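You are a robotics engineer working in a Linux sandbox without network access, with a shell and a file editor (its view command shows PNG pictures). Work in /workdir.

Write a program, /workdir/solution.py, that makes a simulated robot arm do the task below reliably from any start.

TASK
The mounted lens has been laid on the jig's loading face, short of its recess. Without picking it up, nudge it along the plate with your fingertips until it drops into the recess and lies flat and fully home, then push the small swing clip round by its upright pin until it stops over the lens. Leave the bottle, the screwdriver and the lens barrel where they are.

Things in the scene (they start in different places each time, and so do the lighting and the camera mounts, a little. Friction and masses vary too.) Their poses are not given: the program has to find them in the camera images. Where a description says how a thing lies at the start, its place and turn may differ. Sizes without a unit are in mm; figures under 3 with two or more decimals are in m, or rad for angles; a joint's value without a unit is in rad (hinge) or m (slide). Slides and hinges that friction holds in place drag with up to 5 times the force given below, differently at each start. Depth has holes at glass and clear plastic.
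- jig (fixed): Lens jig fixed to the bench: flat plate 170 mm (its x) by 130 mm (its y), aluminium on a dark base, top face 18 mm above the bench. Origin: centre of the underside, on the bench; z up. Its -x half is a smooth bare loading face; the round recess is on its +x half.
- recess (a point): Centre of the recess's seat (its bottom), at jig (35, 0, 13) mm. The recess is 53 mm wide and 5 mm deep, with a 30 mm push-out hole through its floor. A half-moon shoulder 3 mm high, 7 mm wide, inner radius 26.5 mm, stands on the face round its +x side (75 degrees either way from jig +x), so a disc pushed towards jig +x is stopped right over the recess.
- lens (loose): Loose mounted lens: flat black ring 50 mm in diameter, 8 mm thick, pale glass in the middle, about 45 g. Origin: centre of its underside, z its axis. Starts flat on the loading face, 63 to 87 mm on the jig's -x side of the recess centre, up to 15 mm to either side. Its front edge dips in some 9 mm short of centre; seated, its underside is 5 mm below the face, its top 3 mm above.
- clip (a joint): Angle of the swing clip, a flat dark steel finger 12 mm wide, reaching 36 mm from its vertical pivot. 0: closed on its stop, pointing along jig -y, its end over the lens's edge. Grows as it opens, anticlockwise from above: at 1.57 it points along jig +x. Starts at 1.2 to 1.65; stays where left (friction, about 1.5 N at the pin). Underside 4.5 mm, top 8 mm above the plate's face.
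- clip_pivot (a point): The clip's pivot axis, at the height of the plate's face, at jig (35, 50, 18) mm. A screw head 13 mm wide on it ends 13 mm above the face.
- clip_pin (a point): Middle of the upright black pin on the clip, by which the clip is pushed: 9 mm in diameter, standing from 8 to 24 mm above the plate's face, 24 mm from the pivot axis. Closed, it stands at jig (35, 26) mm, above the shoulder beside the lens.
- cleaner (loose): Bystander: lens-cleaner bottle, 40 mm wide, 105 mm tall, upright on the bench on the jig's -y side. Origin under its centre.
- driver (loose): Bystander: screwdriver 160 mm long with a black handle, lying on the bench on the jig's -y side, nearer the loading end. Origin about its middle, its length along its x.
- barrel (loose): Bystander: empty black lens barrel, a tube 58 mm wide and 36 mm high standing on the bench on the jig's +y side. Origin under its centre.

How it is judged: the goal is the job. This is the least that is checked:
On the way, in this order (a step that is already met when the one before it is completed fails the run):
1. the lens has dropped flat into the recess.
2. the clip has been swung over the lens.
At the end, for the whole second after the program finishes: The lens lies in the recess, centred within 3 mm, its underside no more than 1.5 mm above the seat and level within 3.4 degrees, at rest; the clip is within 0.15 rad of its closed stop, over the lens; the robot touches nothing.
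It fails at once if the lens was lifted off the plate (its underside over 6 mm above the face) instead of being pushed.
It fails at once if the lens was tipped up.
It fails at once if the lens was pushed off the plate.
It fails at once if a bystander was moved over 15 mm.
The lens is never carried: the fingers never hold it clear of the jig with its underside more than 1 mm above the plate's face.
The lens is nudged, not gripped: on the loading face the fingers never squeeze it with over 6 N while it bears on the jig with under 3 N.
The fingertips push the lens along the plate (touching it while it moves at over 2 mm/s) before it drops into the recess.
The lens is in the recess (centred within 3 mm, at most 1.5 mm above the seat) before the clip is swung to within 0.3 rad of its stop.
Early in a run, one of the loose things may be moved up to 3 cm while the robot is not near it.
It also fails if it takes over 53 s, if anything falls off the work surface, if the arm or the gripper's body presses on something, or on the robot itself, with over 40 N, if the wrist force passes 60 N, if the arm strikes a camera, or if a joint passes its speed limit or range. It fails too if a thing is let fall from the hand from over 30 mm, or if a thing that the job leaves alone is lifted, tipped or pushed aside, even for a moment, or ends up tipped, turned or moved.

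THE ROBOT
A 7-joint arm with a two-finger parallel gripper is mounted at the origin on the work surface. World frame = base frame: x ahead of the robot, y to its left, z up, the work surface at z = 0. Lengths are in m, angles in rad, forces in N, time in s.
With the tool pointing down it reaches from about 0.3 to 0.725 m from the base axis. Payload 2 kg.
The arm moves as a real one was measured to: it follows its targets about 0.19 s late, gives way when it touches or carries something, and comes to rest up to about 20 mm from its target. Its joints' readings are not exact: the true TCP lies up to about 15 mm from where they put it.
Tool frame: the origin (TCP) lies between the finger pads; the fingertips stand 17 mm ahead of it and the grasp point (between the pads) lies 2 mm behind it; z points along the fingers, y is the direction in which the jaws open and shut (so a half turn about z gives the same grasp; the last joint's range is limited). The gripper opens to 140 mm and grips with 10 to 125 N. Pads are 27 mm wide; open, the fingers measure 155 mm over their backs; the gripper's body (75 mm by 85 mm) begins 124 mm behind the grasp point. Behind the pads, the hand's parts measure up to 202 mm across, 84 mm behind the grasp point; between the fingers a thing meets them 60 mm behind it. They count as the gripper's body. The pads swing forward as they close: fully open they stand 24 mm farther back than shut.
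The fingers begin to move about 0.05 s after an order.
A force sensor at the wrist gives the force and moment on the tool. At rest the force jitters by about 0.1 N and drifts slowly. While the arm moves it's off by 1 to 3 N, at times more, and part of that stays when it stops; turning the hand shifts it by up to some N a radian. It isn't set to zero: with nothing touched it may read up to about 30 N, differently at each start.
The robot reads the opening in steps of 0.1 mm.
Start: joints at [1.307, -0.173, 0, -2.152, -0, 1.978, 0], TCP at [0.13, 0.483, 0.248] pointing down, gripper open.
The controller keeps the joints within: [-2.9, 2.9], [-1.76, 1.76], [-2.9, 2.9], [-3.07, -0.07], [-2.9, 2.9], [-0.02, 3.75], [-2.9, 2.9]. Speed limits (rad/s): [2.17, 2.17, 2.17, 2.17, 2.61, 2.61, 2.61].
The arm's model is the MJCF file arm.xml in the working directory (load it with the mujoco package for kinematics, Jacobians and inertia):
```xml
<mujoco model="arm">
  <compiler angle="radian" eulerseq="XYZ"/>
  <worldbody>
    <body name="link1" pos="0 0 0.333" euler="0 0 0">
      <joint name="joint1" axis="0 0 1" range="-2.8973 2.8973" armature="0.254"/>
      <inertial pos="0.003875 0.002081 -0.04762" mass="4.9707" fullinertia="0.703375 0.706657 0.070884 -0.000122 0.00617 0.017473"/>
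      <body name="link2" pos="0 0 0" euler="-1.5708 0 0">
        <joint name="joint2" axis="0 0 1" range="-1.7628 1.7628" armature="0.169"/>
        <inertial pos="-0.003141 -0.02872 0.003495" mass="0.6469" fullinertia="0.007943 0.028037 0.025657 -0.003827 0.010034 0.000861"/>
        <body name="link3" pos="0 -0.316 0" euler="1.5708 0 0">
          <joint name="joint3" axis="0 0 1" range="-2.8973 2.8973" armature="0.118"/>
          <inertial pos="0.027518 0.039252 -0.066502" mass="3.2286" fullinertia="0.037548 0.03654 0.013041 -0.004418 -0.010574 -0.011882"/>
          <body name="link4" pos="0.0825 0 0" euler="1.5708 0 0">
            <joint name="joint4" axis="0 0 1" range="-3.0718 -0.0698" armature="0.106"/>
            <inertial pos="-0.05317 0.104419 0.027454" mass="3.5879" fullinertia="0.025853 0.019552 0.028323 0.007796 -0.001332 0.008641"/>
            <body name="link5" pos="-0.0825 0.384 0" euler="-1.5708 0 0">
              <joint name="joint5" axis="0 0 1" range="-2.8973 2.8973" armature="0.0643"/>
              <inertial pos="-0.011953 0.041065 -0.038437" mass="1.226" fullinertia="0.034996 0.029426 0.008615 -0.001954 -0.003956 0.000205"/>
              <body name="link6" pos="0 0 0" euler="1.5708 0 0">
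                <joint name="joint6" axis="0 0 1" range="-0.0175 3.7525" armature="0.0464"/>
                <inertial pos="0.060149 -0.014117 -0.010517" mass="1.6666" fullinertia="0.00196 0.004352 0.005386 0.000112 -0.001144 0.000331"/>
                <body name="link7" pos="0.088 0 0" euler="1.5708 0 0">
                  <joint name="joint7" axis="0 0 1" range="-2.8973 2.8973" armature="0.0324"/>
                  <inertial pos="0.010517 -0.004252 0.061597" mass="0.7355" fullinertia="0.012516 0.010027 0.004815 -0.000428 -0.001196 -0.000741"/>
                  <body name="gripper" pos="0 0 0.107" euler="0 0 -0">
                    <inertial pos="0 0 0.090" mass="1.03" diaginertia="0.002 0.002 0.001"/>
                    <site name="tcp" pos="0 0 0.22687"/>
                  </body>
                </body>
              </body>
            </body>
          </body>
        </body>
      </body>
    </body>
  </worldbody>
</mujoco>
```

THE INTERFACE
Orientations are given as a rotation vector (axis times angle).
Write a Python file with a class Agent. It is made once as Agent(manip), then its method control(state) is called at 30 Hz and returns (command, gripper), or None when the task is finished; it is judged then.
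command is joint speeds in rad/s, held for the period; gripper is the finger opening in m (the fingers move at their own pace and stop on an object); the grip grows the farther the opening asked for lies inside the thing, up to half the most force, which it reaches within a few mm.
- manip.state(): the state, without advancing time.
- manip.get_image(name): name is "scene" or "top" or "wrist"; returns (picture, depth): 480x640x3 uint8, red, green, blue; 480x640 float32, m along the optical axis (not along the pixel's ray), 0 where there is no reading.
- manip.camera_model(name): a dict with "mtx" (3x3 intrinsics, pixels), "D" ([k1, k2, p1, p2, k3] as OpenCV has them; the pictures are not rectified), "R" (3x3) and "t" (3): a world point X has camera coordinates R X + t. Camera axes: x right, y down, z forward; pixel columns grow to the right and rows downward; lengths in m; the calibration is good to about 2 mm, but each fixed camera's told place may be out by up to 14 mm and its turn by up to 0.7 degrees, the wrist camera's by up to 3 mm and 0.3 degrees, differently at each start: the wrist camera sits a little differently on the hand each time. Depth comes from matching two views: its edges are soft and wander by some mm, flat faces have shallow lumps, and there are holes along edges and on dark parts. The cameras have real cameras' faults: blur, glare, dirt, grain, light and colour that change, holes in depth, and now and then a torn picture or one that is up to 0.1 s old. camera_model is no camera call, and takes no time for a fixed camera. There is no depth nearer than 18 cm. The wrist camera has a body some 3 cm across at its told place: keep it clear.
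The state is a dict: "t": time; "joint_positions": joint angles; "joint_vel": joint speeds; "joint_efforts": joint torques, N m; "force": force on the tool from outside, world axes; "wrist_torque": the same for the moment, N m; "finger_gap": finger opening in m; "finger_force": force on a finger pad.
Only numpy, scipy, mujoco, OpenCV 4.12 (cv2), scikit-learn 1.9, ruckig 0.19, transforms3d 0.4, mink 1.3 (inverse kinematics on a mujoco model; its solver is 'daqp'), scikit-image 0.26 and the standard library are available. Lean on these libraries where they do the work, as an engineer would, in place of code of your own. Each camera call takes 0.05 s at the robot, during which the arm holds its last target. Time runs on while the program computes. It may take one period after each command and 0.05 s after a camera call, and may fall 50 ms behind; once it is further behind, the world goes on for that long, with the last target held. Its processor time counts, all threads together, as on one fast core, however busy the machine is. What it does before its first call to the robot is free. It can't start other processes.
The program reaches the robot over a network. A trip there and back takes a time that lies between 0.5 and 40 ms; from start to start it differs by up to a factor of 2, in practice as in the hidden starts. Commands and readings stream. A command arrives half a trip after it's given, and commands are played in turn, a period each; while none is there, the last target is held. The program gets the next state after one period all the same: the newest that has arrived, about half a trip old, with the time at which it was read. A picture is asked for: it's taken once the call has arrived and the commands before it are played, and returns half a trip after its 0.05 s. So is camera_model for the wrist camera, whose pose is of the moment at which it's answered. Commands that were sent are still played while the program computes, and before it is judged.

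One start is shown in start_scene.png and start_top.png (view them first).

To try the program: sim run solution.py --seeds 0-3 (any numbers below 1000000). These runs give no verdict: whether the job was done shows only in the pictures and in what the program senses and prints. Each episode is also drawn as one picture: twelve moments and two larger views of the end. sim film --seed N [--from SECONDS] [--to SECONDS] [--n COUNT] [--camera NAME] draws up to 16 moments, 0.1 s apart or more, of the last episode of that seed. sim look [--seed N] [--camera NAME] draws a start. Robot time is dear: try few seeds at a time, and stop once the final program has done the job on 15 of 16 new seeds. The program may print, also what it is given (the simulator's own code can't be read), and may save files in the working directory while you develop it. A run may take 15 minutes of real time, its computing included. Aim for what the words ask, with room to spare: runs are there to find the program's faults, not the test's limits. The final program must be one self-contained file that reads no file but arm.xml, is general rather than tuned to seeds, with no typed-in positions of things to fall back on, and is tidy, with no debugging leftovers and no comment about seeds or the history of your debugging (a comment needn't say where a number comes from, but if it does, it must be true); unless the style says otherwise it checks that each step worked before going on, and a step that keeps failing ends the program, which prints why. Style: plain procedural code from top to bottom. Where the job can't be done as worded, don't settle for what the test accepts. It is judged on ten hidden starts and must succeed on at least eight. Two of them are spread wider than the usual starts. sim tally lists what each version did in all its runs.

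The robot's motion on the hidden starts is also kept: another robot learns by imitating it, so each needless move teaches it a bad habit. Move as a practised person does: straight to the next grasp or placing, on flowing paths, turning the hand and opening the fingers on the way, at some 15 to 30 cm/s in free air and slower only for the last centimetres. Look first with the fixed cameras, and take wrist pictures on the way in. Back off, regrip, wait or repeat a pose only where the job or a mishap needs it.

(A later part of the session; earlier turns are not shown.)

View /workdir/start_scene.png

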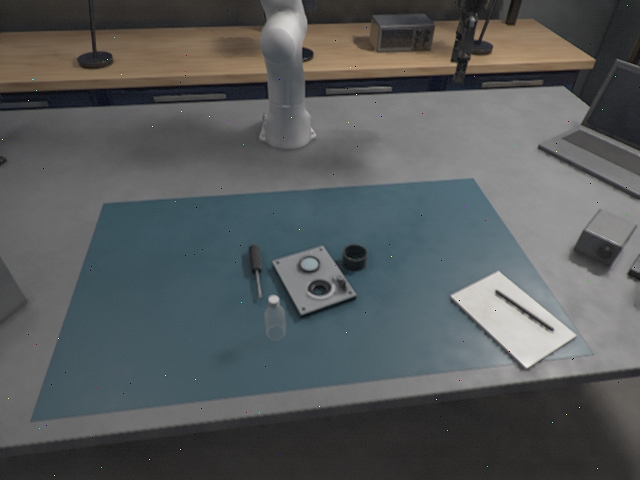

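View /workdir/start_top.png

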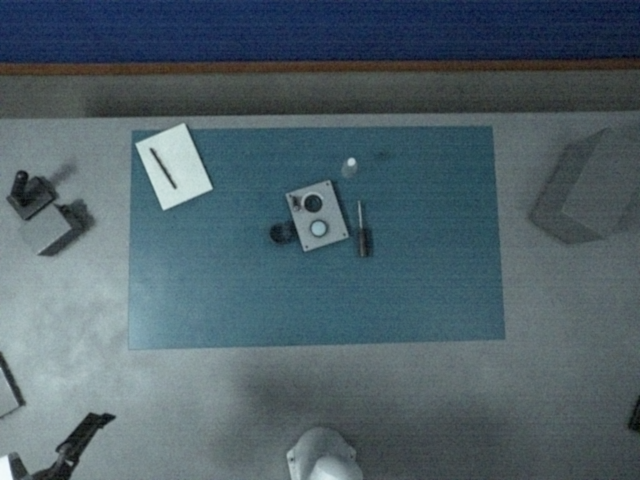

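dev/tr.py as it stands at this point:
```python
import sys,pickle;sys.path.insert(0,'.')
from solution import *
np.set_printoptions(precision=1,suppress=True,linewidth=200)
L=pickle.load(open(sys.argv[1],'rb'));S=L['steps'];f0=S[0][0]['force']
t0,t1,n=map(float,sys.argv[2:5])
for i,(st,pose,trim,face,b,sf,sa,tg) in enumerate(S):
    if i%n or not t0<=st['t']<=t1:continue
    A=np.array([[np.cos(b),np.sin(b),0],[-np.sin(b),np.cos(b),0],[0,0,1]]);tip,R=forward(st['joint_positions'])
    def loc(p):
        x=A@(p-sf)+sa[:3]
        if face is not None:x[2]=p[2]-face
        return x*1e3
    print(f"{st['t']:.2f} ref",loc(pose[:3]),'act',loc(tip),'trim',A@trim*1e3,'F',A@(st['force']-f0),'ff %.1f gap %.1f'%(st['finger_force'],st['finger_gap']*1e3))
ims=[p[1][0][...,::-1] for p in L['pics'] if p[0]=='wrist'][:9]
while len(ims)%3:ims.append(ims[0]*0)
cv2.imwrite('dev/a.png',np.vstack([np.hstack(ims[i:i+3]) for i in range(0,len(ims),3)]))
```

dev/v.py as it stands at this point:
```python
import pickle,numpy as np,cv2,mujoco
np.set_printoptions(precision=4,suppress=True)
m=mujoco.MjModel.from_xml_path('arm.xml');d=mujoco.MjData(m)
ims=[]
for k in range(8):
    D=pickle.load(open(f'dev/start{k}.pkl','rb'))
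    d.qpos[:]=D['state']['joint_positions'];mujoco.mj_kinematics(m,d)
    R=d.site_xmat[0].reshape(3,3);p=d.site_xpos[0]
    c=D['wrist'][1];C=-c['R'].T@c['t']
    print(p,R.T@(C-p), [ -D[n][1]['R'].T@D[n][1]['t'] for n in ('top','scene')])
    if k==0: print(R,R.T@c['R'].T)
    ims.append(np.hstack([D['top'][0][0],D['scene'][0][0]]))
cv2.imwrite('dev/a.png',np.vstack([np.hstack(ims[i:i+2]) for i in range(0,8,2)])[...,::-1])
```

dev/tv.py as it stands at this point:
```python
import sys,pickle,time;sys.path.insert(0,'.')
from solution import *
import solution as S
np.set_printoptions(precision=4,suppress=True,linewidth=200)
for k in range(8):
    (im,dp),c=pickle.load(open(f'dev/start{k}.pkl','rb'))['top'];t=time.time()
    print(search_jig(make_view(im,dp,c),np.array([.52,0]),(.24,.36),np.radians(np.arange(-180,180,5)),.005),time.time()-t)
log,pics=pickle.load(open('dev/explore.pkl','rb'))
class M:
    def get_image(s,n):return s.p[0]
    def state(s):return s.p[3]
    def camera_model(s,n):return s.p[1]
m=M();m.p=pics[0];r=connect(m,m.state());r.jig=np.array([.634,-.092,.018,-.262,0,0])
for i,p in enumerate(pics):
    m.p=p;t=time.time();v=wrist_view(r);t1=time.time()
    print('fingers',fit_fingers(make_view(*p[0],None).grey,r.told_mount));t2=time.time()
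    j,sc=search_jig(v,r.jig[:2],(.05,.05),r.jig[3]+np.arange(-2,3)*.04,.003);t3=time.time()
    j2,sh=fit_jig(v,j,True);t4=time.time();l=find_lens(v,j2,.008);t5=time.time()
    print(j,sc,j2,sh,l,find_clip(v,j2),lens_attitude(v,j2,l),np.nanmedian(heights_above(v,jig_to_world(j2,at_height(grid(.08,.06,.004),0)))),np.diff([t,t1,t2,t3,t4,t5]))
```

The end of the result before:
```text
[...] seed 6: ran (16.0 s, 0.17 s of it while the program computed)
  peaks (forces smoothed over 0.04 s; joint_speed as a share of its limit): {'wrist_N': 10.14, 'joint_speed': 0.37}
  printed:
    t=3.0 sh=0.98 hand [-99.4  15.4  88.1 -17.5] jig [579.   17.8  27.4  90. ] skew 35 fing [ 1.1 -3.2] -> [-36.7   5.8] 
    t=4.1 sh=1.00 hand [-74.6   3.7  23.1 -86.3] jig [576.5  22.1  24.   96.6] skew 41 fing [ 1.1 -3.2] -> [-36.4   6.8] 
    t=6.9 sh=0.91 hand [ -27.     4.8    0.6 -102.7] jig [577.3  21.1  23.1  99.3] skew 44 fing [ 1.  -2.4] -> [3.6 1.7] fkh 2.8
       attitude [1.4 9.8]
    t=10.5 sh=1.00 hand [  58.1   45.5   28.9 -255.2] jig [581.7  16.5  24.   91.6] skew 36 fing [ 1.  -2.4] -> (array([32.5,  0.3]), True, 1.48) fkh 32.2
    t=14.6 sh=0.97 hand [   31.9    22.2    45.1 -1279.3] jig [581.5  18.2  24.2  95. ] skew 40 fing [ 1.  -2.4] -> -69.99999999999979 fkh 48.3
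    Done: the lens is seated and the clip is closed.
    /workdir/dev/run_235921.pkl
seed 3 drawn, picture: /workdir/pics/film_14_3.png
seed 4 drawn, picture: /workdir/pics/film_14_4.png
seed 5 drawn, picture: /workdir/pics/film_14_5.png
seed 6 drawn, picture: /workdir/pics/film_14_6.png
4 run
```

```bash
cd /workdir; OMP_NUM_THREADS=1 python dev/replay.py dev/run_235780.pkl dev/run_235758.pkl dev/run_235921.pkl; cp dev/a.png dev/b.png; python dev/tr.py dev/run_235921.pkl 4 15 3
```

View /workdir/dev/b.png

```text
dev/run_235780.pkl
0 0.28 [ 453.4  -31.2   20.6 -382.6   -0.2    0. ] [-62.6  52.5  95.9] None  0.034
1 0.24 [ 451.3  -27.5   20.4 -374.4    0.     0. ] [-51.7  45.2  83.3] None  0.023
2 0.25 [ 451.1  -27.3   20.3 -375.     0.     0. ] [-51.   44.8  80.8] None  0.032
3 0.26 [ 451.8  -27.7   20.4 -372.8   -0.    -0. ] [-47.7  46.9  84.2] None  0.023
4 0.26 [ 451.2  -27.5   20.3 -369.9    0.     0. ] [-47.1  46.9  84. ] None  0.023
dev/run_235758.pkl
0 1.00 [491.7 117.8  26.5 -11.1   0.2   0.6] [-100.5   14.8   91. ] None  0.050
1 1.00 [491.6 117.4  24.5 -14.4  -2.5  -0.8] [-93.2   6.8  81.1] None  0.028
2 0.93 [492.  117.4  21.6 -15.6  -0.5  -0.4] [-92.4   6.2  80.2] None  0.032
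3 0.91 [492.3 117.5  22.  -15.4  -1.1  -0.5] [-90.1   7.   81.7] None  0.026
4 0.91 [492.  117.5  23.  -14.7  -2.2  -0.8] [-89.4   7.   81. ] None  0.025
dev/run_235921.pkl
0 0.98 [579.   17.8  27.4  90.   -1.3  -0.7] [-99.4  15.4  88.1] [-36.7   5.8]  0.045
1 1.00 [576.5  22.1  24.   96.6  -1.2  -1.3] [-74.6   3.7  23.1] [-36.4   6.7]  0.028
2 0.91 [577.3  21.1  23.1  99.3  -1.   -0.1] [-27.    4.8   0.6] [3.7 1.7]  0.030
3 1.00 [581.7  16.5  24.   91.6  -3.4  -1.6] [58.1 45.5 28.9] [32.5  0.3] (np.float64(1.4800000000000015), array([1.4, 9.8])) 0.023
4 0.97 [581.5  18.2  24.2  95.    1.7  -5.1] [31.9 22.2 45.1] [32.3 -0.4] (np.float64(-0.06999999999999978), array([  2.8, 135.9])) 0.024
4.01 ref [-76.1   8.9  14.9] act [-77.9   8.5  22.9] trim [3.6 2.1 4.5] F [ 0.5 -0.8 -0.5] ff 0.0 gap 30.0
4.17 ref [-74.5   4.9  15.3] act [-74.    3.7  20.7] trim [3.9 2.2 4.6] F [ 0.6 -0.7 -0.1] ff 0.0 gap 30.0
4.28 ref [-75.    7.4  11.7] act [-73.8   3.7  18.5] trim [3.8 2.4 4.6] F [ 0.6 -1.  -0. ] ff 0.0 gap 30.0
4.38 ref [-75.5   9.9   8.5] act [-73.4   4.4  16.8] trim [3.6 2.5 4.3] F [ 0.7 -1.   0.3] ff 0.0 gap 30.0
4.47 ref [-75.7  10.5   6.5] act [-73.3   6.4  14.3] trim [3.2 2.5 4.1] F [ 0.7 -1.4  0.1] ff 0.0 gap 30.0
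4.58 ref [-75.7  10.5   5. ] act [-74.2   9.3  10.8] trim [2.8 2.4 3.8] F [ 0.5 -1.1  0.1] ff 0.0 gap 30.0
4.67 ref [-75.7  10.5   3.5] act [-75.2  11.2   7.7] trim [2.5 2.2 3.6] F [ 0.4 -0.8  0.2] ff 0.0 gap 30.0
4.78 ref [-75.7  10.5   2.1] act [-75.7  11.5   5.4] trim [2.5 1.9 3.6] F [ 0.4 -1.2  0.2] ff 0.0 gap 30.0
4.88 ref [-75.7  10.5   0.6] act [-75.8  11.5   3.9] trim [2.5 1.6 3.7] F [ 0.5 -0.9 -0. ] ff 0.0 gap 30.0
4.97 ref [-75.7  10.5  -0.8] act [-75.5  11.4   2.9] trim [2.5 1.4 3.8] F [ 0.3 -1.  -0. ] ff 0.0 gap 30.0
5.08 ref [-75.7  10.5  -2.3] act [-75.3  11.4   2. ] trim [2.4 1.1 3.7] F [ 0.6 -1.2 -0. ] ff 0.0 gap 30.0
5.17 ref [-75.7  10.5  -3.6] act [-75.3  11.4   0.6] trim [2.3 0.8 3.5] F [ 0.5 -1.3  0.1] ff 0.0 gap 30.0
5.28 ref [-75.7  10.5  -5. ] act [-75.4  11.4  -1. ] trim [2.2 0.6 3.3] F [ 0.7 -1.1 -0.1] ff 0.0 gap 30.0
5.38 ref [-75.7  10.5  -6.4] act [-75.7  11.4  -2.8] trim [2.1 0.3 3.1] F [ 0.6 -1.  -0. ] ff 0.0 gap 30.0
5.47 ref [-75.4  11.2   0.6] act [-75.6  11.4   0.1] trim [2.1 0.2 3.1] F [-1.7 -0.3  4.7] ff 1.9 gap 30.0
5.58 ref [-74.7  10.7   1.9] act [-75.6  11.4   0.2] trim [2.1 0.2 3.1] F [-1.4 -0.4  2.4] ff 1.0 gap 30.0
5.67 ref [-73.3  10.3   2.9] act [-75.4  11.4   0.4] trim [2.1 0.2 3.1] F [ 0.6 -0.6  0. ] ff 0.0 gap 30.0
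5.78 ref [-71.1  10.1   3. ] act [-74.1  11.4   1.4] trim [2.  0.2 3. ] F [ 0.  -1.3  0.3] ff 0.0 gap 30.0
5.88 ref [-68.    9.8   3. ] act [-71.4  11.3   3. ] trim [1.5 0.  3. ] F [ 0.7 -0.9  0.2] ff 0.0 gap 30.0
5.97 ref [-64.    9.4   3. ] act [-69.   10.8   4.4] trim [ 0.6 -0.2  2.7] F [ 0.4 -0.6  0.2] ff 0.0 gap 30.0
6.08 ref [-59.3   9.    3. ] act [-67.    9.8   4.8] trim [-0.3 -0.4  2.2] F [ 0.1 -0.7  0.6] ff 0.0 gap 30.0
6.17 ref [-54.2   8.5   3. ] act [-64.7   8.5   4.2] trim [-1.  -0.2  1.8] F [ 0.3 -1.   0.1] ff 0.0 gap 30.0
6.28 ref [-48.8   8.    3. ] act [-61.5   7.9   3.4] trim [-1.3  0.2  1.5] F [ 0.1 -1.2  0.5] ff 0.1 gap 30.0
6.38 ref [-43.3   7.4   3. ] act [-57.1   7.8   3. ] trim [-1.3  0.5  1.4] F [ 0.1 -0.9  0. ] ff 0.1 gap 30.0
6.47 ref [-37.8   6.9   3. ] act [-51.7   7.7   3. ] trim [-1.2  0.8  1.4] F [ 0.3 -0.9 -0.2] ff 0.1 gap 30.0
6.58 ref [-32.4   6.4   3. ] act [-45.9   7.6   3.2] trim [-1.2  0.9  1.4] F [ 0.3 -1.  -0.2] ff 0.0 gap 30.0
6.67 ref [-27.5   5.9   3. ] act [-40.2   7.3   3.2] trim [-1.2  0.9  1.3] F [ 0.4 -1.  -0.1] ff 0.0 gap 30.0
6.78 ref [-23.    5.5   3. ] act [-34.8   6.8   3. ] trim [-1.3  0.8  1.3] F [ 0.7 -0.9  0.3] ff 0.1 gap 30.0
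6.88 ref [-19.3   5.2   3. ] act [-29.8   6.1   2.9] trim [-1.4  0.8  1.3] F [ 0.6 -1.2  0.2] ff 0.1 gap 30.0
7.03 ref [-17.   4.   3.] act [-23.5   4.3   2.7] trim [-1.4  0.8  1.3] F [ 0.3 -0.9  0.1] ff 0.1 gap 30.0
7.13 ref [-14.2   3.8   3. ] act [-20.2   4.    2.5] trim [-1.4  0.9  1.4] F [ 0.4 -1.   0.2] ff 0.1 gap 30.0
7.23 ref [-11.5   3.7   3. ] act [-17.7   3.9   2.4] trim [-1.2  1.   1.6] F [ 0.2 -1.2  0.1] ff 0.1 gap 30.0
7.33 ref [-9.   3.5  3. ] act [-15.1   3.9   2.6] trim [-1.2  1.   1.7] F [ 0.5 -0.8  0.3] ff 0.0 gap 30.0
7.43 ref [-6.7  3.5  3. ] act [-12.5   3.8   2.8] trim [-1.4  1.   1.9] F [ 0.7 -0.8  0.2] ff 0.0 gap 30.0
7.53 ref [-4.6  3.4  3. ] act [-10.1   3.7   2.9] trim [-1.5  1.   1.9] F [ 0.4 -1.2 -0.1] ff 0.0 gap 30.0
7.63 ref [-2.6  3.3  3. ] act [-7.9  3.5  2.9] trim [-1.5  1.   1.9] F [ 0.5 -1.   0.1] ff 0.0 gap 30.0
7.73 ref [-0.9  3.3  3. ] act [-5.7  3.4  2.9] trim [-1.5  1.   1.9] F [ 0.5 -1.1  0.4] ff 0.0 gap 30.0
7.83 ref [0.5 3.2 3. ] act [-3.6  3.3  3. ] trim [-1.4  1.   2. ] F [ 0.5 -0.9  0.2] ff 0.0 gap 30.0
7.93 ref [1.8 3.1 3. ] act [-1.7  3.2  3. ] trim [-1.4  1.   2. ] F [ 0.5 -1.3  0.2] ff 0.0 gap 30.0
8.03 ref [2.9 3.  3. ] act [0.1 3.2 2.9] trim [-1.5  1.1  2. ] F [ 0.4 -1.2 -0.2] ff 0.0 gap 30.0
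8.13 ref [4.  2.9 3. ] act [1.5 3.1 2.8] trim [-1.5  1.1  2. ] F [ 0.3 -1.1  0.1] ff 0.0 gap 30.0
8.23 ref [5.  2.8 3. ] act [2.6 3.  2.7] trim [-1.6  1.1  2.1] F [ 0.4 -1.2 -0. ] ff 0.0 gap 30.0
8.33 ref [6.  2.7 3. ] act [3.5 2.9 2.8] trim [-1.7  1.1  2.2] F [ 0.1 -1.1  0. ] ff 0.0 gap 30.0
8.43 ref [6.9 2.6 3. ] act [4.4 2.8 2.9] trim [-1.7  1.1  2.2] F [ 0.4 -0.9  0.1] ff 0.0 gap 30.0
8.53 ref [7.8 2.5 3. ] act [5.3 2.7 3. ] trim [-1.6  1.1  2.3] F [ 0.2 -1.   0.1] ff 0.0 gap 30.0
8.63 ref [8.6 2.4 3. ] act [6.2 2.6 3.1] trim [-1.6  1.1  2.3] F [ 0.  -1.3  0.3] ff 0.2 gap 30.0
8.73 ref [9.4 2.4 3. ] act [7.1 2.5 3.3] trim [-1.5  1.1  2.2] F [ 0.4 -1.   0.3] ff 0.0 gap 30.0
8.83 ref [6.4 2.6 3.1] act [8.2 2.5 3.3] trim [-1.5  1.2  2.2] F [ 0.2 -1.   0.5] ff 0.1 gap 30.0
8.93 ref [4.1 2.8 3.1] act [8.4 2.3 3.2] trim [-1.8  1.2  2.2] F [-0.  -1.1  1.1] ff 0.5 gap 30.0
9.03 ref [1.9 3.  4.4] act [7.9 2.3 3.1] trim [-2.1  1.2  2.2] F [ 0.8 -0.9  1.2] ff 0.5 gap 30.0
9.13 ref [1.  3.1 8. ] act [6.1 2.3 3.2] trim [-2.3  1.3  2.2] F [ 0.8 -1.2  0.7] ff 0.4 gap 30.0
9.23 ref [ 1.3  3.4 14. ] act [3.6 2.4 3.5] trim [-2.6  1.4  2.2] F [ 0.2 -1.5 -0.4] ff 0.0 gap 30.0
9.33 ref [ 2.9  4.4 21.3] act [2.9 2.4 5.3] trim [-2.8  1.6  2.3] F [ 0.5 -1.2 -0.6] ff 0.0 gap 30.0
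9.43 ref [ 6.1  6.4 28.4] act [3.2 2.5 9.8] trim [-3.4  1.8  2.5] F [ 0.5 -1.1 -0.6] ff 0.0 gap 30.0
9.53 ref [11.3  9.9 34.1] act [ 3.4  3.1 16.7] trim [-3.9  2.   2.8] F [ 0.1 -1.4  0.3] ff 0.0 gap 30.0
9.63 ref [18.4 14.8 37.9] act [ 5.   5.3 25.2] trim [-4.3  2.2  3. ] F [ 0.1 -1.4  0. ] ff 0.0 gap 30.0
9.73 ref [26.8 20.7 40. ] act [ 8.7  9.1 32.6] trim [-4.4  2.   2.8] F [-0.4 -1.1 -0.1] ff 0.0 gap 30.0
9.83 ref [35.6 26.9 40.8] act [13.6 14.  38.3] trim [-4.4  1.6  2.4] F [ 0.  -1.2  0.5] ff 0.0 gap 30.0
9.93 ref [44.1 32.8 40.5] act [20.  19.5 42.2] trim [-3.9  1.1  1.6] F [-0.2 -1.   0.9] ff 0.0 gap 30.0
10.03 ref [51.5 38.  39.5] act [28.  25.1 43.5] trim [-3.1  0.6  0.7] F [ 0.6 -1.2  0.5] ff 0.0 gap 30.0
10.13 ref [57.1 41.8 38.1] act [36.9 30.6 42.5] trim [-2.1  0.2 -0.1] F [ 0.6 -1.   0.8] ff 0.0 gap 30.0
10.23 ref [59.9 43.8 36.5] act [45.6 35.7 39.7] trim [-1.3  0.1 -0.4] F [ 0.7 -1.3  0.4] ff 0.0 gap 30.0
10.33 ref [60.1 43.9 35. ] act [53.  40.  36.4] trim [-0.6  0.1 -0.1] F [ 0.7 -1.1 -0.2] ff 0.0 gap 30.0
10.43 ref [60.1 43.9 33.5] act [58.1 42.8 33.7] trim [-0.3  0.1  0.8] F [ 0.6 -1.  -0.3] ff 0.0 gap 30.0
10.60 ref [57.7 45.4 31.5] act [59.  45.4 32. ] trim [-0.2  0.2  1.9] F [ 0.6 -1.4  0.1] ff 0.0 gap 30.0
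10.70 ref [58.1 45.2 27.9] act [59.3 45.4 32.2] trim [-0.6  0.2  2.6] F [ 0.2 -1.2  0.3] ff 0.0 gap 30.0
10.80 ref [58.6 44.8 23.4] act [58.7 45.4 31.6] trim [-1.1  0.2  2.7] F [ 0.3 -1.3  0.3] ff 0.0 gap 30.0
10.90 ref [59.2 44.1 19.1] act [56.7 45.3 29.3] trim [-1.2  0.2  2.9] F [ 0.4 -1.5  0.7] ff 0.0 gap 30.0
11.00 ref [59.5 43.2 16. ] act [55.  45.2 25.6] trim [-0.6  0.2  3. ] F [ 0.4 -1.2  0.7] ff 0.0 gap 30.0
11.10 ref [59.6 42.1 15. ] act [54.6 45.2 21.2] trim [0.5 0.1 3. ] F [ 0.1 -1.   0.1] ff 0.0 gap 30.0
11.20 ref [59.4 40.7 15. ] act [55.3 44.7 17.2] trim [ 1.8 -0.1  3.1] F [ 0.9 -1.1 -0.2] ff 0.0 gap 30.0
11.30 ref [59.  38.9 15. ] act [56.6 42.7 14.8] trim [ 2.9 -0.4  3.2] F [ 0.1 -1.1 -0.3] ff 0.0 gap 30.0
11.40 ref [58.4 37.2 15. ] act [58.8 39.7 14.2] trim [ 3.6 -0.2  3.3] F [ 0.5 -1.  -0.1] ff 0.0 gap 30.0
11.50 ref [57.5 35.3 15. ] act [59.9 37.  14.6] trim [3.6 0.5 3.5] F [ 0.8 -1.3  0.1] ff 0.0 gap 30.0
11.60 ref [56.4 33.2 15. ] act [59.8 36.4 14.5] trim [3.4 1.3 3.6] F [-0.1 -0.5 -0. ] ff 0.0 gap 30.0
11.70 ref [54.8 31.  15. ] act [60.2 36.1 14.5] trim [2.9 1.6 3.8] F [ 0.9 -0.6  0.2] ff 0.2 gap 30.0
11.80 ref [52.8 28.7 15. ] act [59.4 35.9 14.5] trim [2.2 1.5 4. ] F [0.9 1.  0. ] ff 1.0 gap 30.0
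11.90 ref [50.5 26.5 15. ] act [58.3 35.8 14.5] trim [1.5 0.9 4.1] F [0.5 2.3 0. ] ff 1.8 gap 30.0
12.00 ref [47.9 24.6 15. ] act [57.1 35.9 14.6] trim [ 0.6 -0.5  4.2] F [ 1.1  3.1 -0.4] ff 2.3 gap 30.0
12.10 ref [45.1 23.  15. ] act [55.9 34.9 14.6] trim [-0.4 -2.5  4.4] F [ 1.9  3.8 -0.7] ff 2.6 gap 30.0
12.20 ref [42.1 21.7 15. ] act [54.4 31.8 14.6] trim [-1.8 -4.6  4.5] F [ 2.9  3.9 -0.7] ff 2.7 gap 30.0
12.30 ref [39.  20.8 15. ] act [52.  27.2 14.6] trim [-3.4 -6.2  4.6] F [ 3.4  3.3 -0.7] ff 2.7 gap 30.0
12.40 ref [35.9 20.2 15. ] act [48.6 22.9 14.6] trim [-5.  -6.9  4.8] F [ 3.1  3.  -1. ] ff 2.7 gap 30.0
12.50 ref [33.1 20.  15. ] act [44.9 20.2 14.6] trim [-6.4 -6.9  4.9] F [ 4.1  2.1 -2. ] ff 2.7 gap 30.0
12.60 ref [30.7 20.  15. ] act [41.9 19.1 14.6] trim [-7.7 -6.6  5. ] F [ 4.8  0.1 -2.6] ff 2.7 gap 30.0
12.70 ref [28.6 20.2 15. ] act [39.6 18.9 14.6] trim [-9.1 -6.2  5.1] F [ 4.7 -0.2 -2.9] ff 2.7 gap 30.0
12.80 ref [26.8 20.5 15. ] act [37.5 18.6 14.6] trim [-10.7  -5.8   5.2] F [ 5.1 -1.  -3.1] ff 2.8 gap 30.0
12.90 ref [25.2 20.8 15. ] act [35.1 18.3 14.6] trim [-12.4  -5.4   5.4] F [ 5.9 -1.8 -3.6] ff 2.8 gap 30.0
13.00 ref [23.9 21.2 15. ] act [32.4 17.9 14.6] trim [-14.   -4.7   5.5] F [ 6.  -3.2 -3.6] ff 2.8 gap 30.0
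13.10 ref [22.9 21.5 15. ] act [29.4 17.4 14.6] trim [-15.3  -3.9   5.6] F [ 6.3 -3.9 -3.5] ff 2.7 gap 30.0
13.20 ref [22.  21.8 15. ] act [26.3 17.2 14.6] trim [-16.1  -2.9   5.7] F [ 6.  -3.8 -4. ] ff 2.6 gap 30.0
13.30 ref [21.6 21.9 15. ] act [25.2 17.5 14.6] trim [-16.6  -1.7   5.8] F [ 7.3 -3.4 -4.7] ff 3.5 gap 30.0
13.40 ref [21.6 21.9 15. ] act [25.  17.8 14.6] trim [-17.2  -0.6   6. ] F [ 7.6 -3.8 -5.3] ff 3.6 gap 30.0
13.50 ref [21.6 21.9 15. ] act [24.8 18.1 14.6] trim [-18.    0.6   6.1] F [ 7.6 -4.2 -5. ] ff 3.6 gap 30.0
13.60 ref [25.8 19.  14.5] act [24.8 18.3 14.6] trim [-0.1  0.1  1.5] F [ 8.2 -4.9 -5. ] ff 3.7 gap 30.0
13.70 ref [27.8 20.7 14.6] act [25.4 18.  14.5] trim [-0.1  0.1  1.6] F [ 2.2 -2.7 -1.8] ff 1.3 gap 30.0
13.80 ref [29.5 22.1 15.8] act [25.7 18.  14.8] trim [-0.3  0.2  1.6] F [ 0.2 -2.2  0.2] ff 0.2 gap 30.0
13.90 ref [29.8 22.4 18.9] act [26.3 18.3 14.9] trim [-0.4  0.4  1.5] F [-0.4 -2.   0.3] ff 0.0 gap 30.0
14.00 ref [29.9 22.4 24.7] act [28.  19.4 15.1] trim [-0.2  1.   1.4] F [-0.5 -1.7 -0.8] ff 0.0 gap 30.0
14.10 ref [30.2 22.5 31.8] act [29.4 21.3 16.9] trim [0.  1.5 1.4] F [-1.  -2.  -0.1] ff 0.0 gap 30.0
14.20 ref [30.4 22.6 38.7] act [31.3 23.7 20.7] trim [-0.1  1.6  1.5] F [-0.1 -1.4  0.1] ff 0.0 gap 30.0
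14.30 ref [30.6 22.6 43.9] act [32.7 25.  26.3] trim [-0.7  1.1  1.8] F [-0.3 -1.3 -0.2] ff 0.0 gap 30.0
14.40 ref [30.7 22.7 46. ] act [33.1 25.  33.5] trim [-1.5  0.3  2.4] F [-0.6 -1.8 -0.2] ff 0.0 gap 30.0
14.50 ref [30.7 22.7 46. ] act [32.7 24.8 40.7] trim [-2.3 -0.4  2.9] F [-0.1 -1.9  0.3] ff 0.0 gap 30.0
14.60 ref [30.7 22.7 46. ] act [32.4 23.9 46.2] trim [-2.9 -1.   3. ] F [-0.5 -1.6  0.4] ff 0.0 gap 30.0
```

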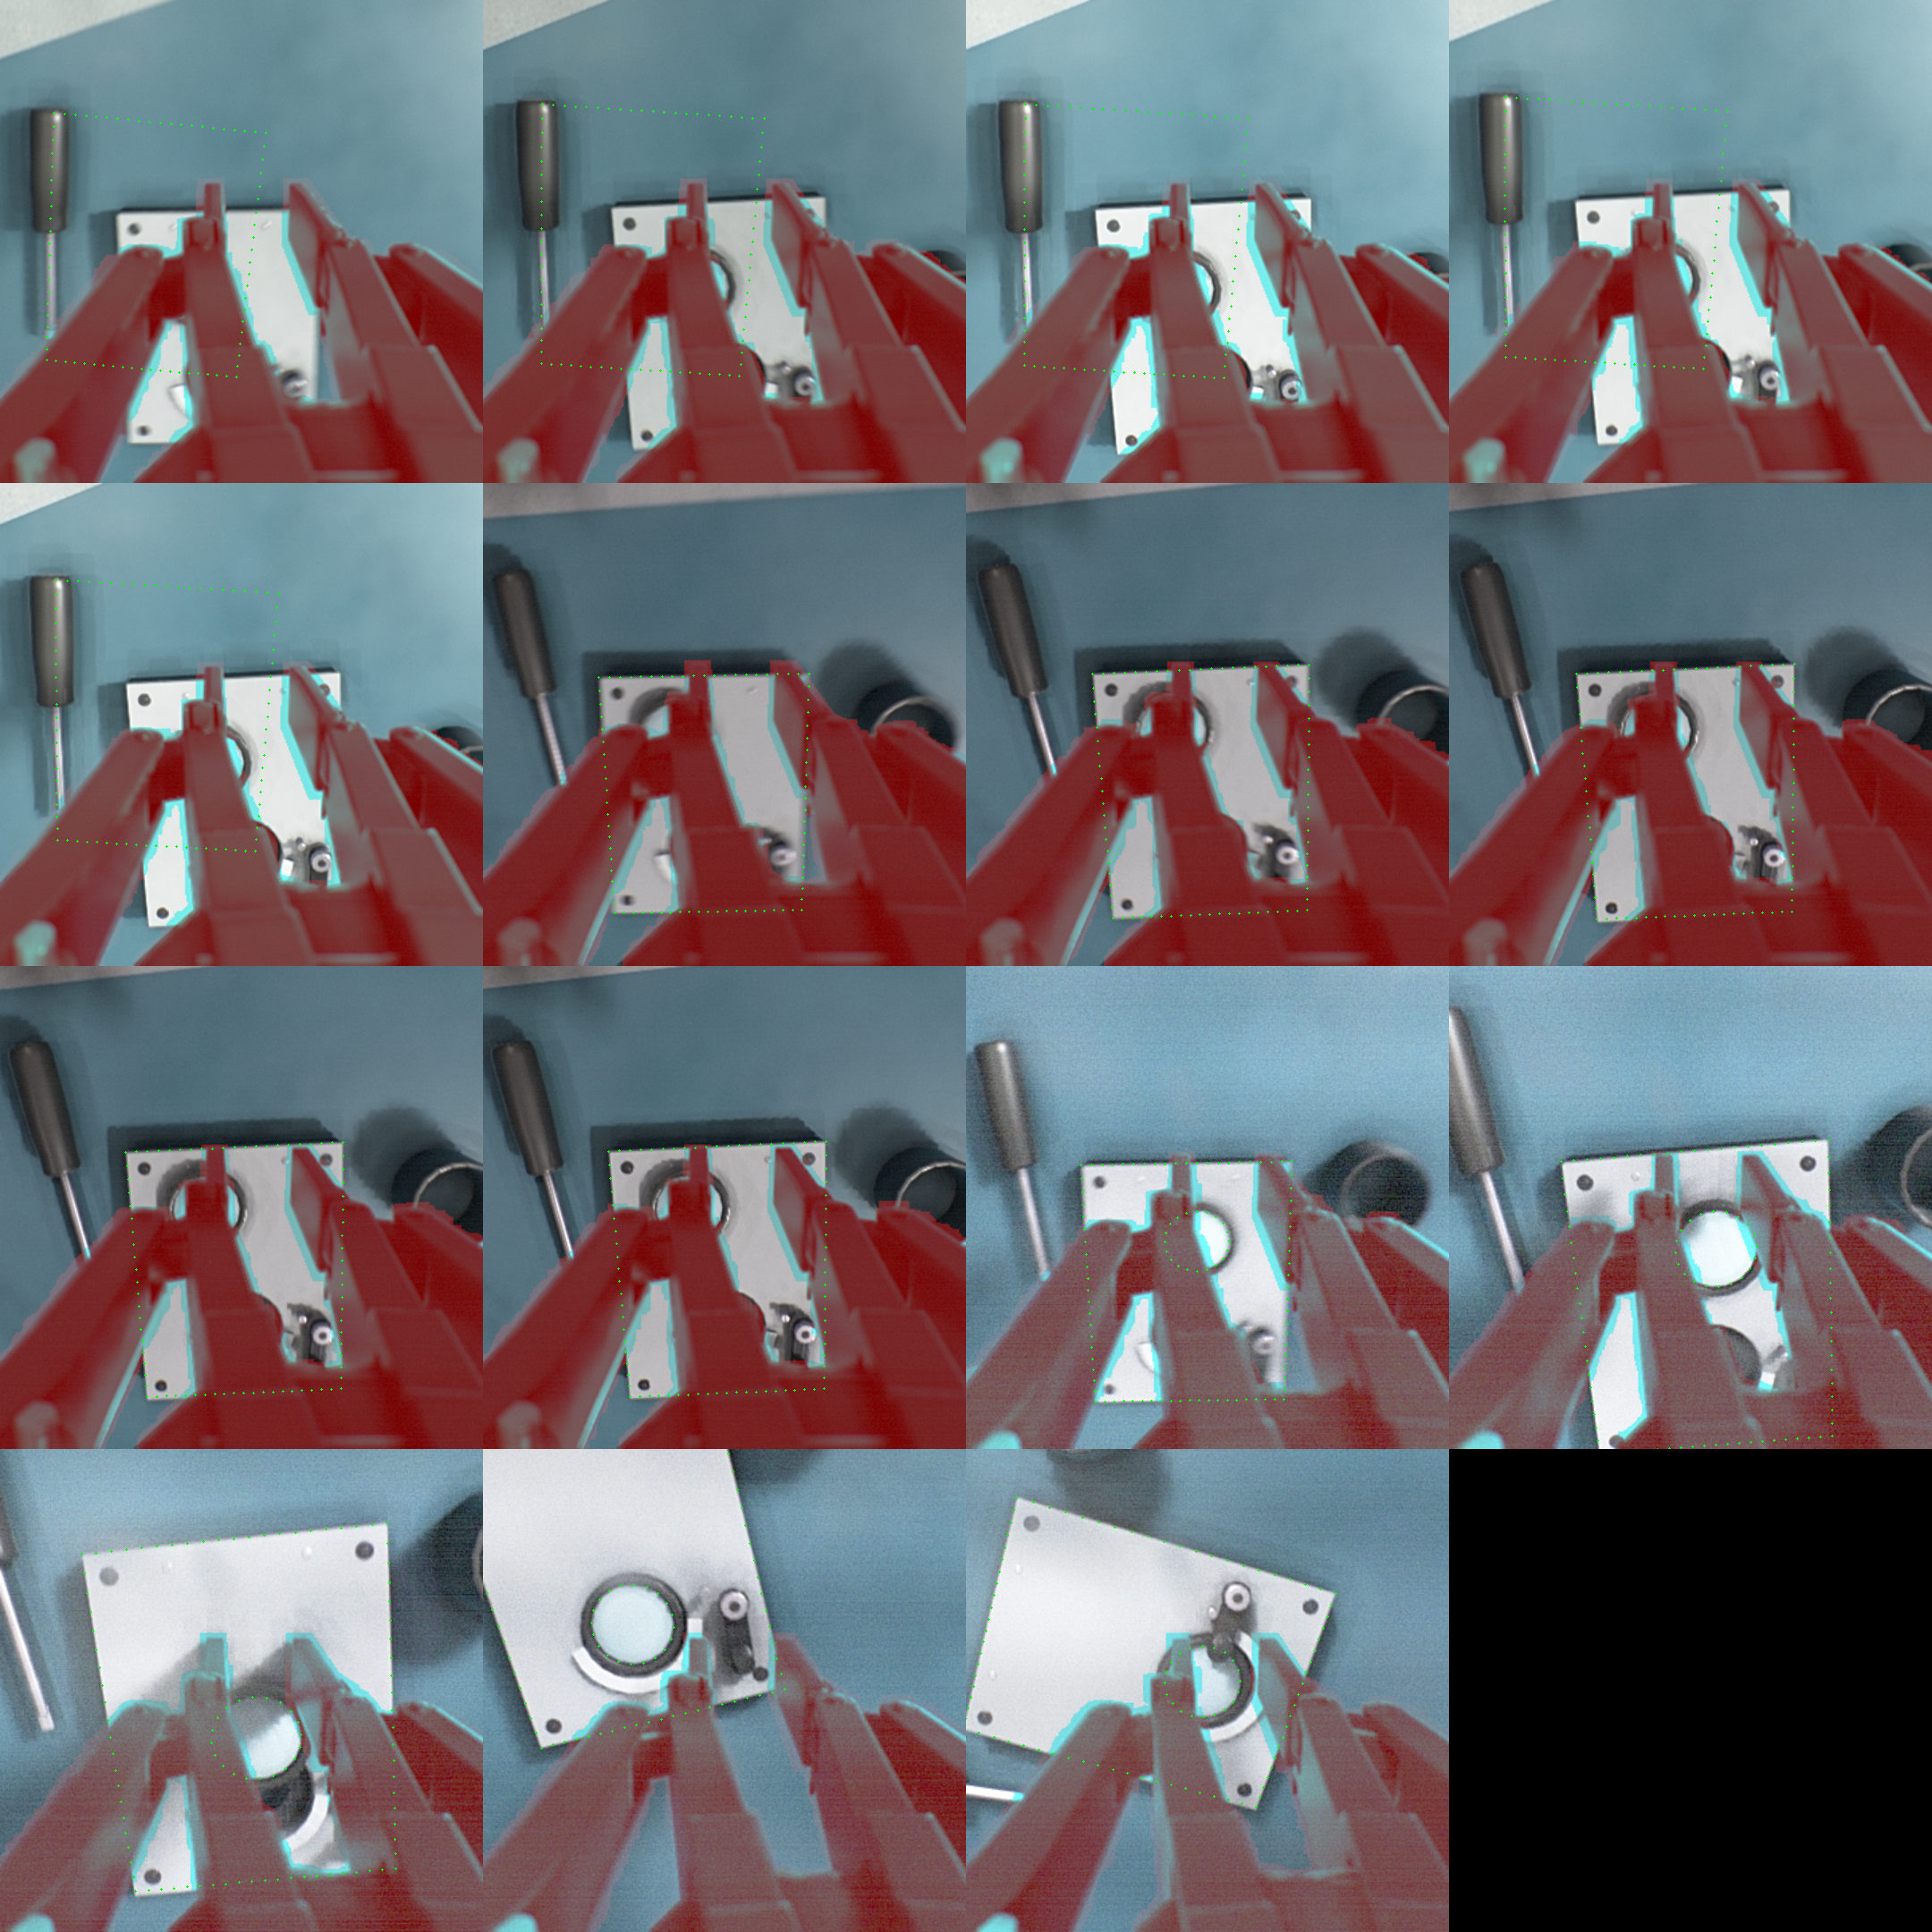

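```bash
cd /workdir; cat > dev/t3.py <<'E'
exec(open('dev/tv.py').read().split('for k in range(8)')[0])
log,pics=pickle.load(open('dev/explore.pkl','rb'))
class M:
    def get_image(s,n):return s.p[0]
    def state(s):return s.p[3]
    def camera_model(s,n):return s.p[1]
m=M();m.p=pics[0];r=connect(m,m.state());T=[]
def circ(v,j,c,rad,z,sg):
    def model(g):
        rim,o=circle(g[:2],g[2],60);return jig_to_world(j,at_height(rim,z)),sg*at_height(o,0)@jig_rotation(j).T
    g,s=fit_edges(v.grey,v.camera,model,np.r_[c,rad],np.full(3,.003),(4,2.5));return (g*1e3).round(1),round(float(s),2)
def rep(v,j,im):
    print('recess',circ(v,j,RECESS,.0265,0,-1),[circ(v,j,(a*.074,b*.054),.0045,0,-1)[0] for a in(-1,1) for b in (-1,1)],'pivot',circ(v,j,PIVOT,.0025,.013,-1))
    c=grid(.09,.07,.0002);o=cv2.remap(im[...,::-1].copy(),project(v.camera,jig_to_world(j,at_height(c,0.0))).astype('f4'),None,cv2.INTER_CUBIC)
    cv2.circle(o,(625,350),132,(0,255,0),1);cv2.rectangle(o,(25,25),(875,675),(0,0,255),1);T.append(o)
for p in pics[3:]:
    m.p=p;v=wrist_view(r);j,_=fit_jig(v,np.array([.63,-.1,.021,-.25,0,0]),(14,5,2.5));rep(v,j,p[0][0])
L=pickle.load(open('dev/run_235921.pkl','rb'));r.first_pictures=[]
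for p in L['pics'][4:]:
    m.p=(p[1],0,0,p[2]);v=wrist_view(r);j,_=fit_jig(v,np.array([.5817,.0165,.024,.0916,0,0]),(14,5,2.5));rep(v,j,p[1][0])
cv2.imwrite('dev/a.png',np.vstack([np.hstack(T[:2]),np.hstack(T[2:])]))
E
python dev/t3.py
```

View /workdir/dev/a.png

```text
recess (array([34.1,  0.7, 26.1]), 0.9) [array([-75. , -54.7,   4.2]), array([-74.9,  54.7,   3.9]), array([ 75.1, -55.2,   4.2]), array([74.7, 55.1,  4. ])] pivot (array([34.4, 50.1,  2.5]), 1.0)
recess (array([33.7,  0. , 26. ]), 0.84) [array([-75.1, -55.1,   4.2]), array([-75. ,  54.4,   4. ]), array([ 74. , -54. ,   4.5]), array([74.6, 54.2,  4. ])] pivot (array([34.1, 49.2,  2.6]), 1.0)
recess (array([34.1,  0.3, 26.9]), 1.0) [array([-74.9, -54.7,   4. ]), array([-74.8,  54.6,   3.8]), array([ 75. , -54.9,   4. ]), array([74.2, 55.1,  3.9])] pivot (array([34. , 50.2,  2.5]), 1.0)
recess (array([34.2, -1.3, 27. ]), 0.79) [array([-75.1, -55.1,   4. ]), array([-74.7,  54.6,   4. ]), array([ 75. , -56.4,   4.1]), array([74.7, 54.3,  4. ])] pivot (array([34.3, 49.6,  2.5]), 1.0)
```

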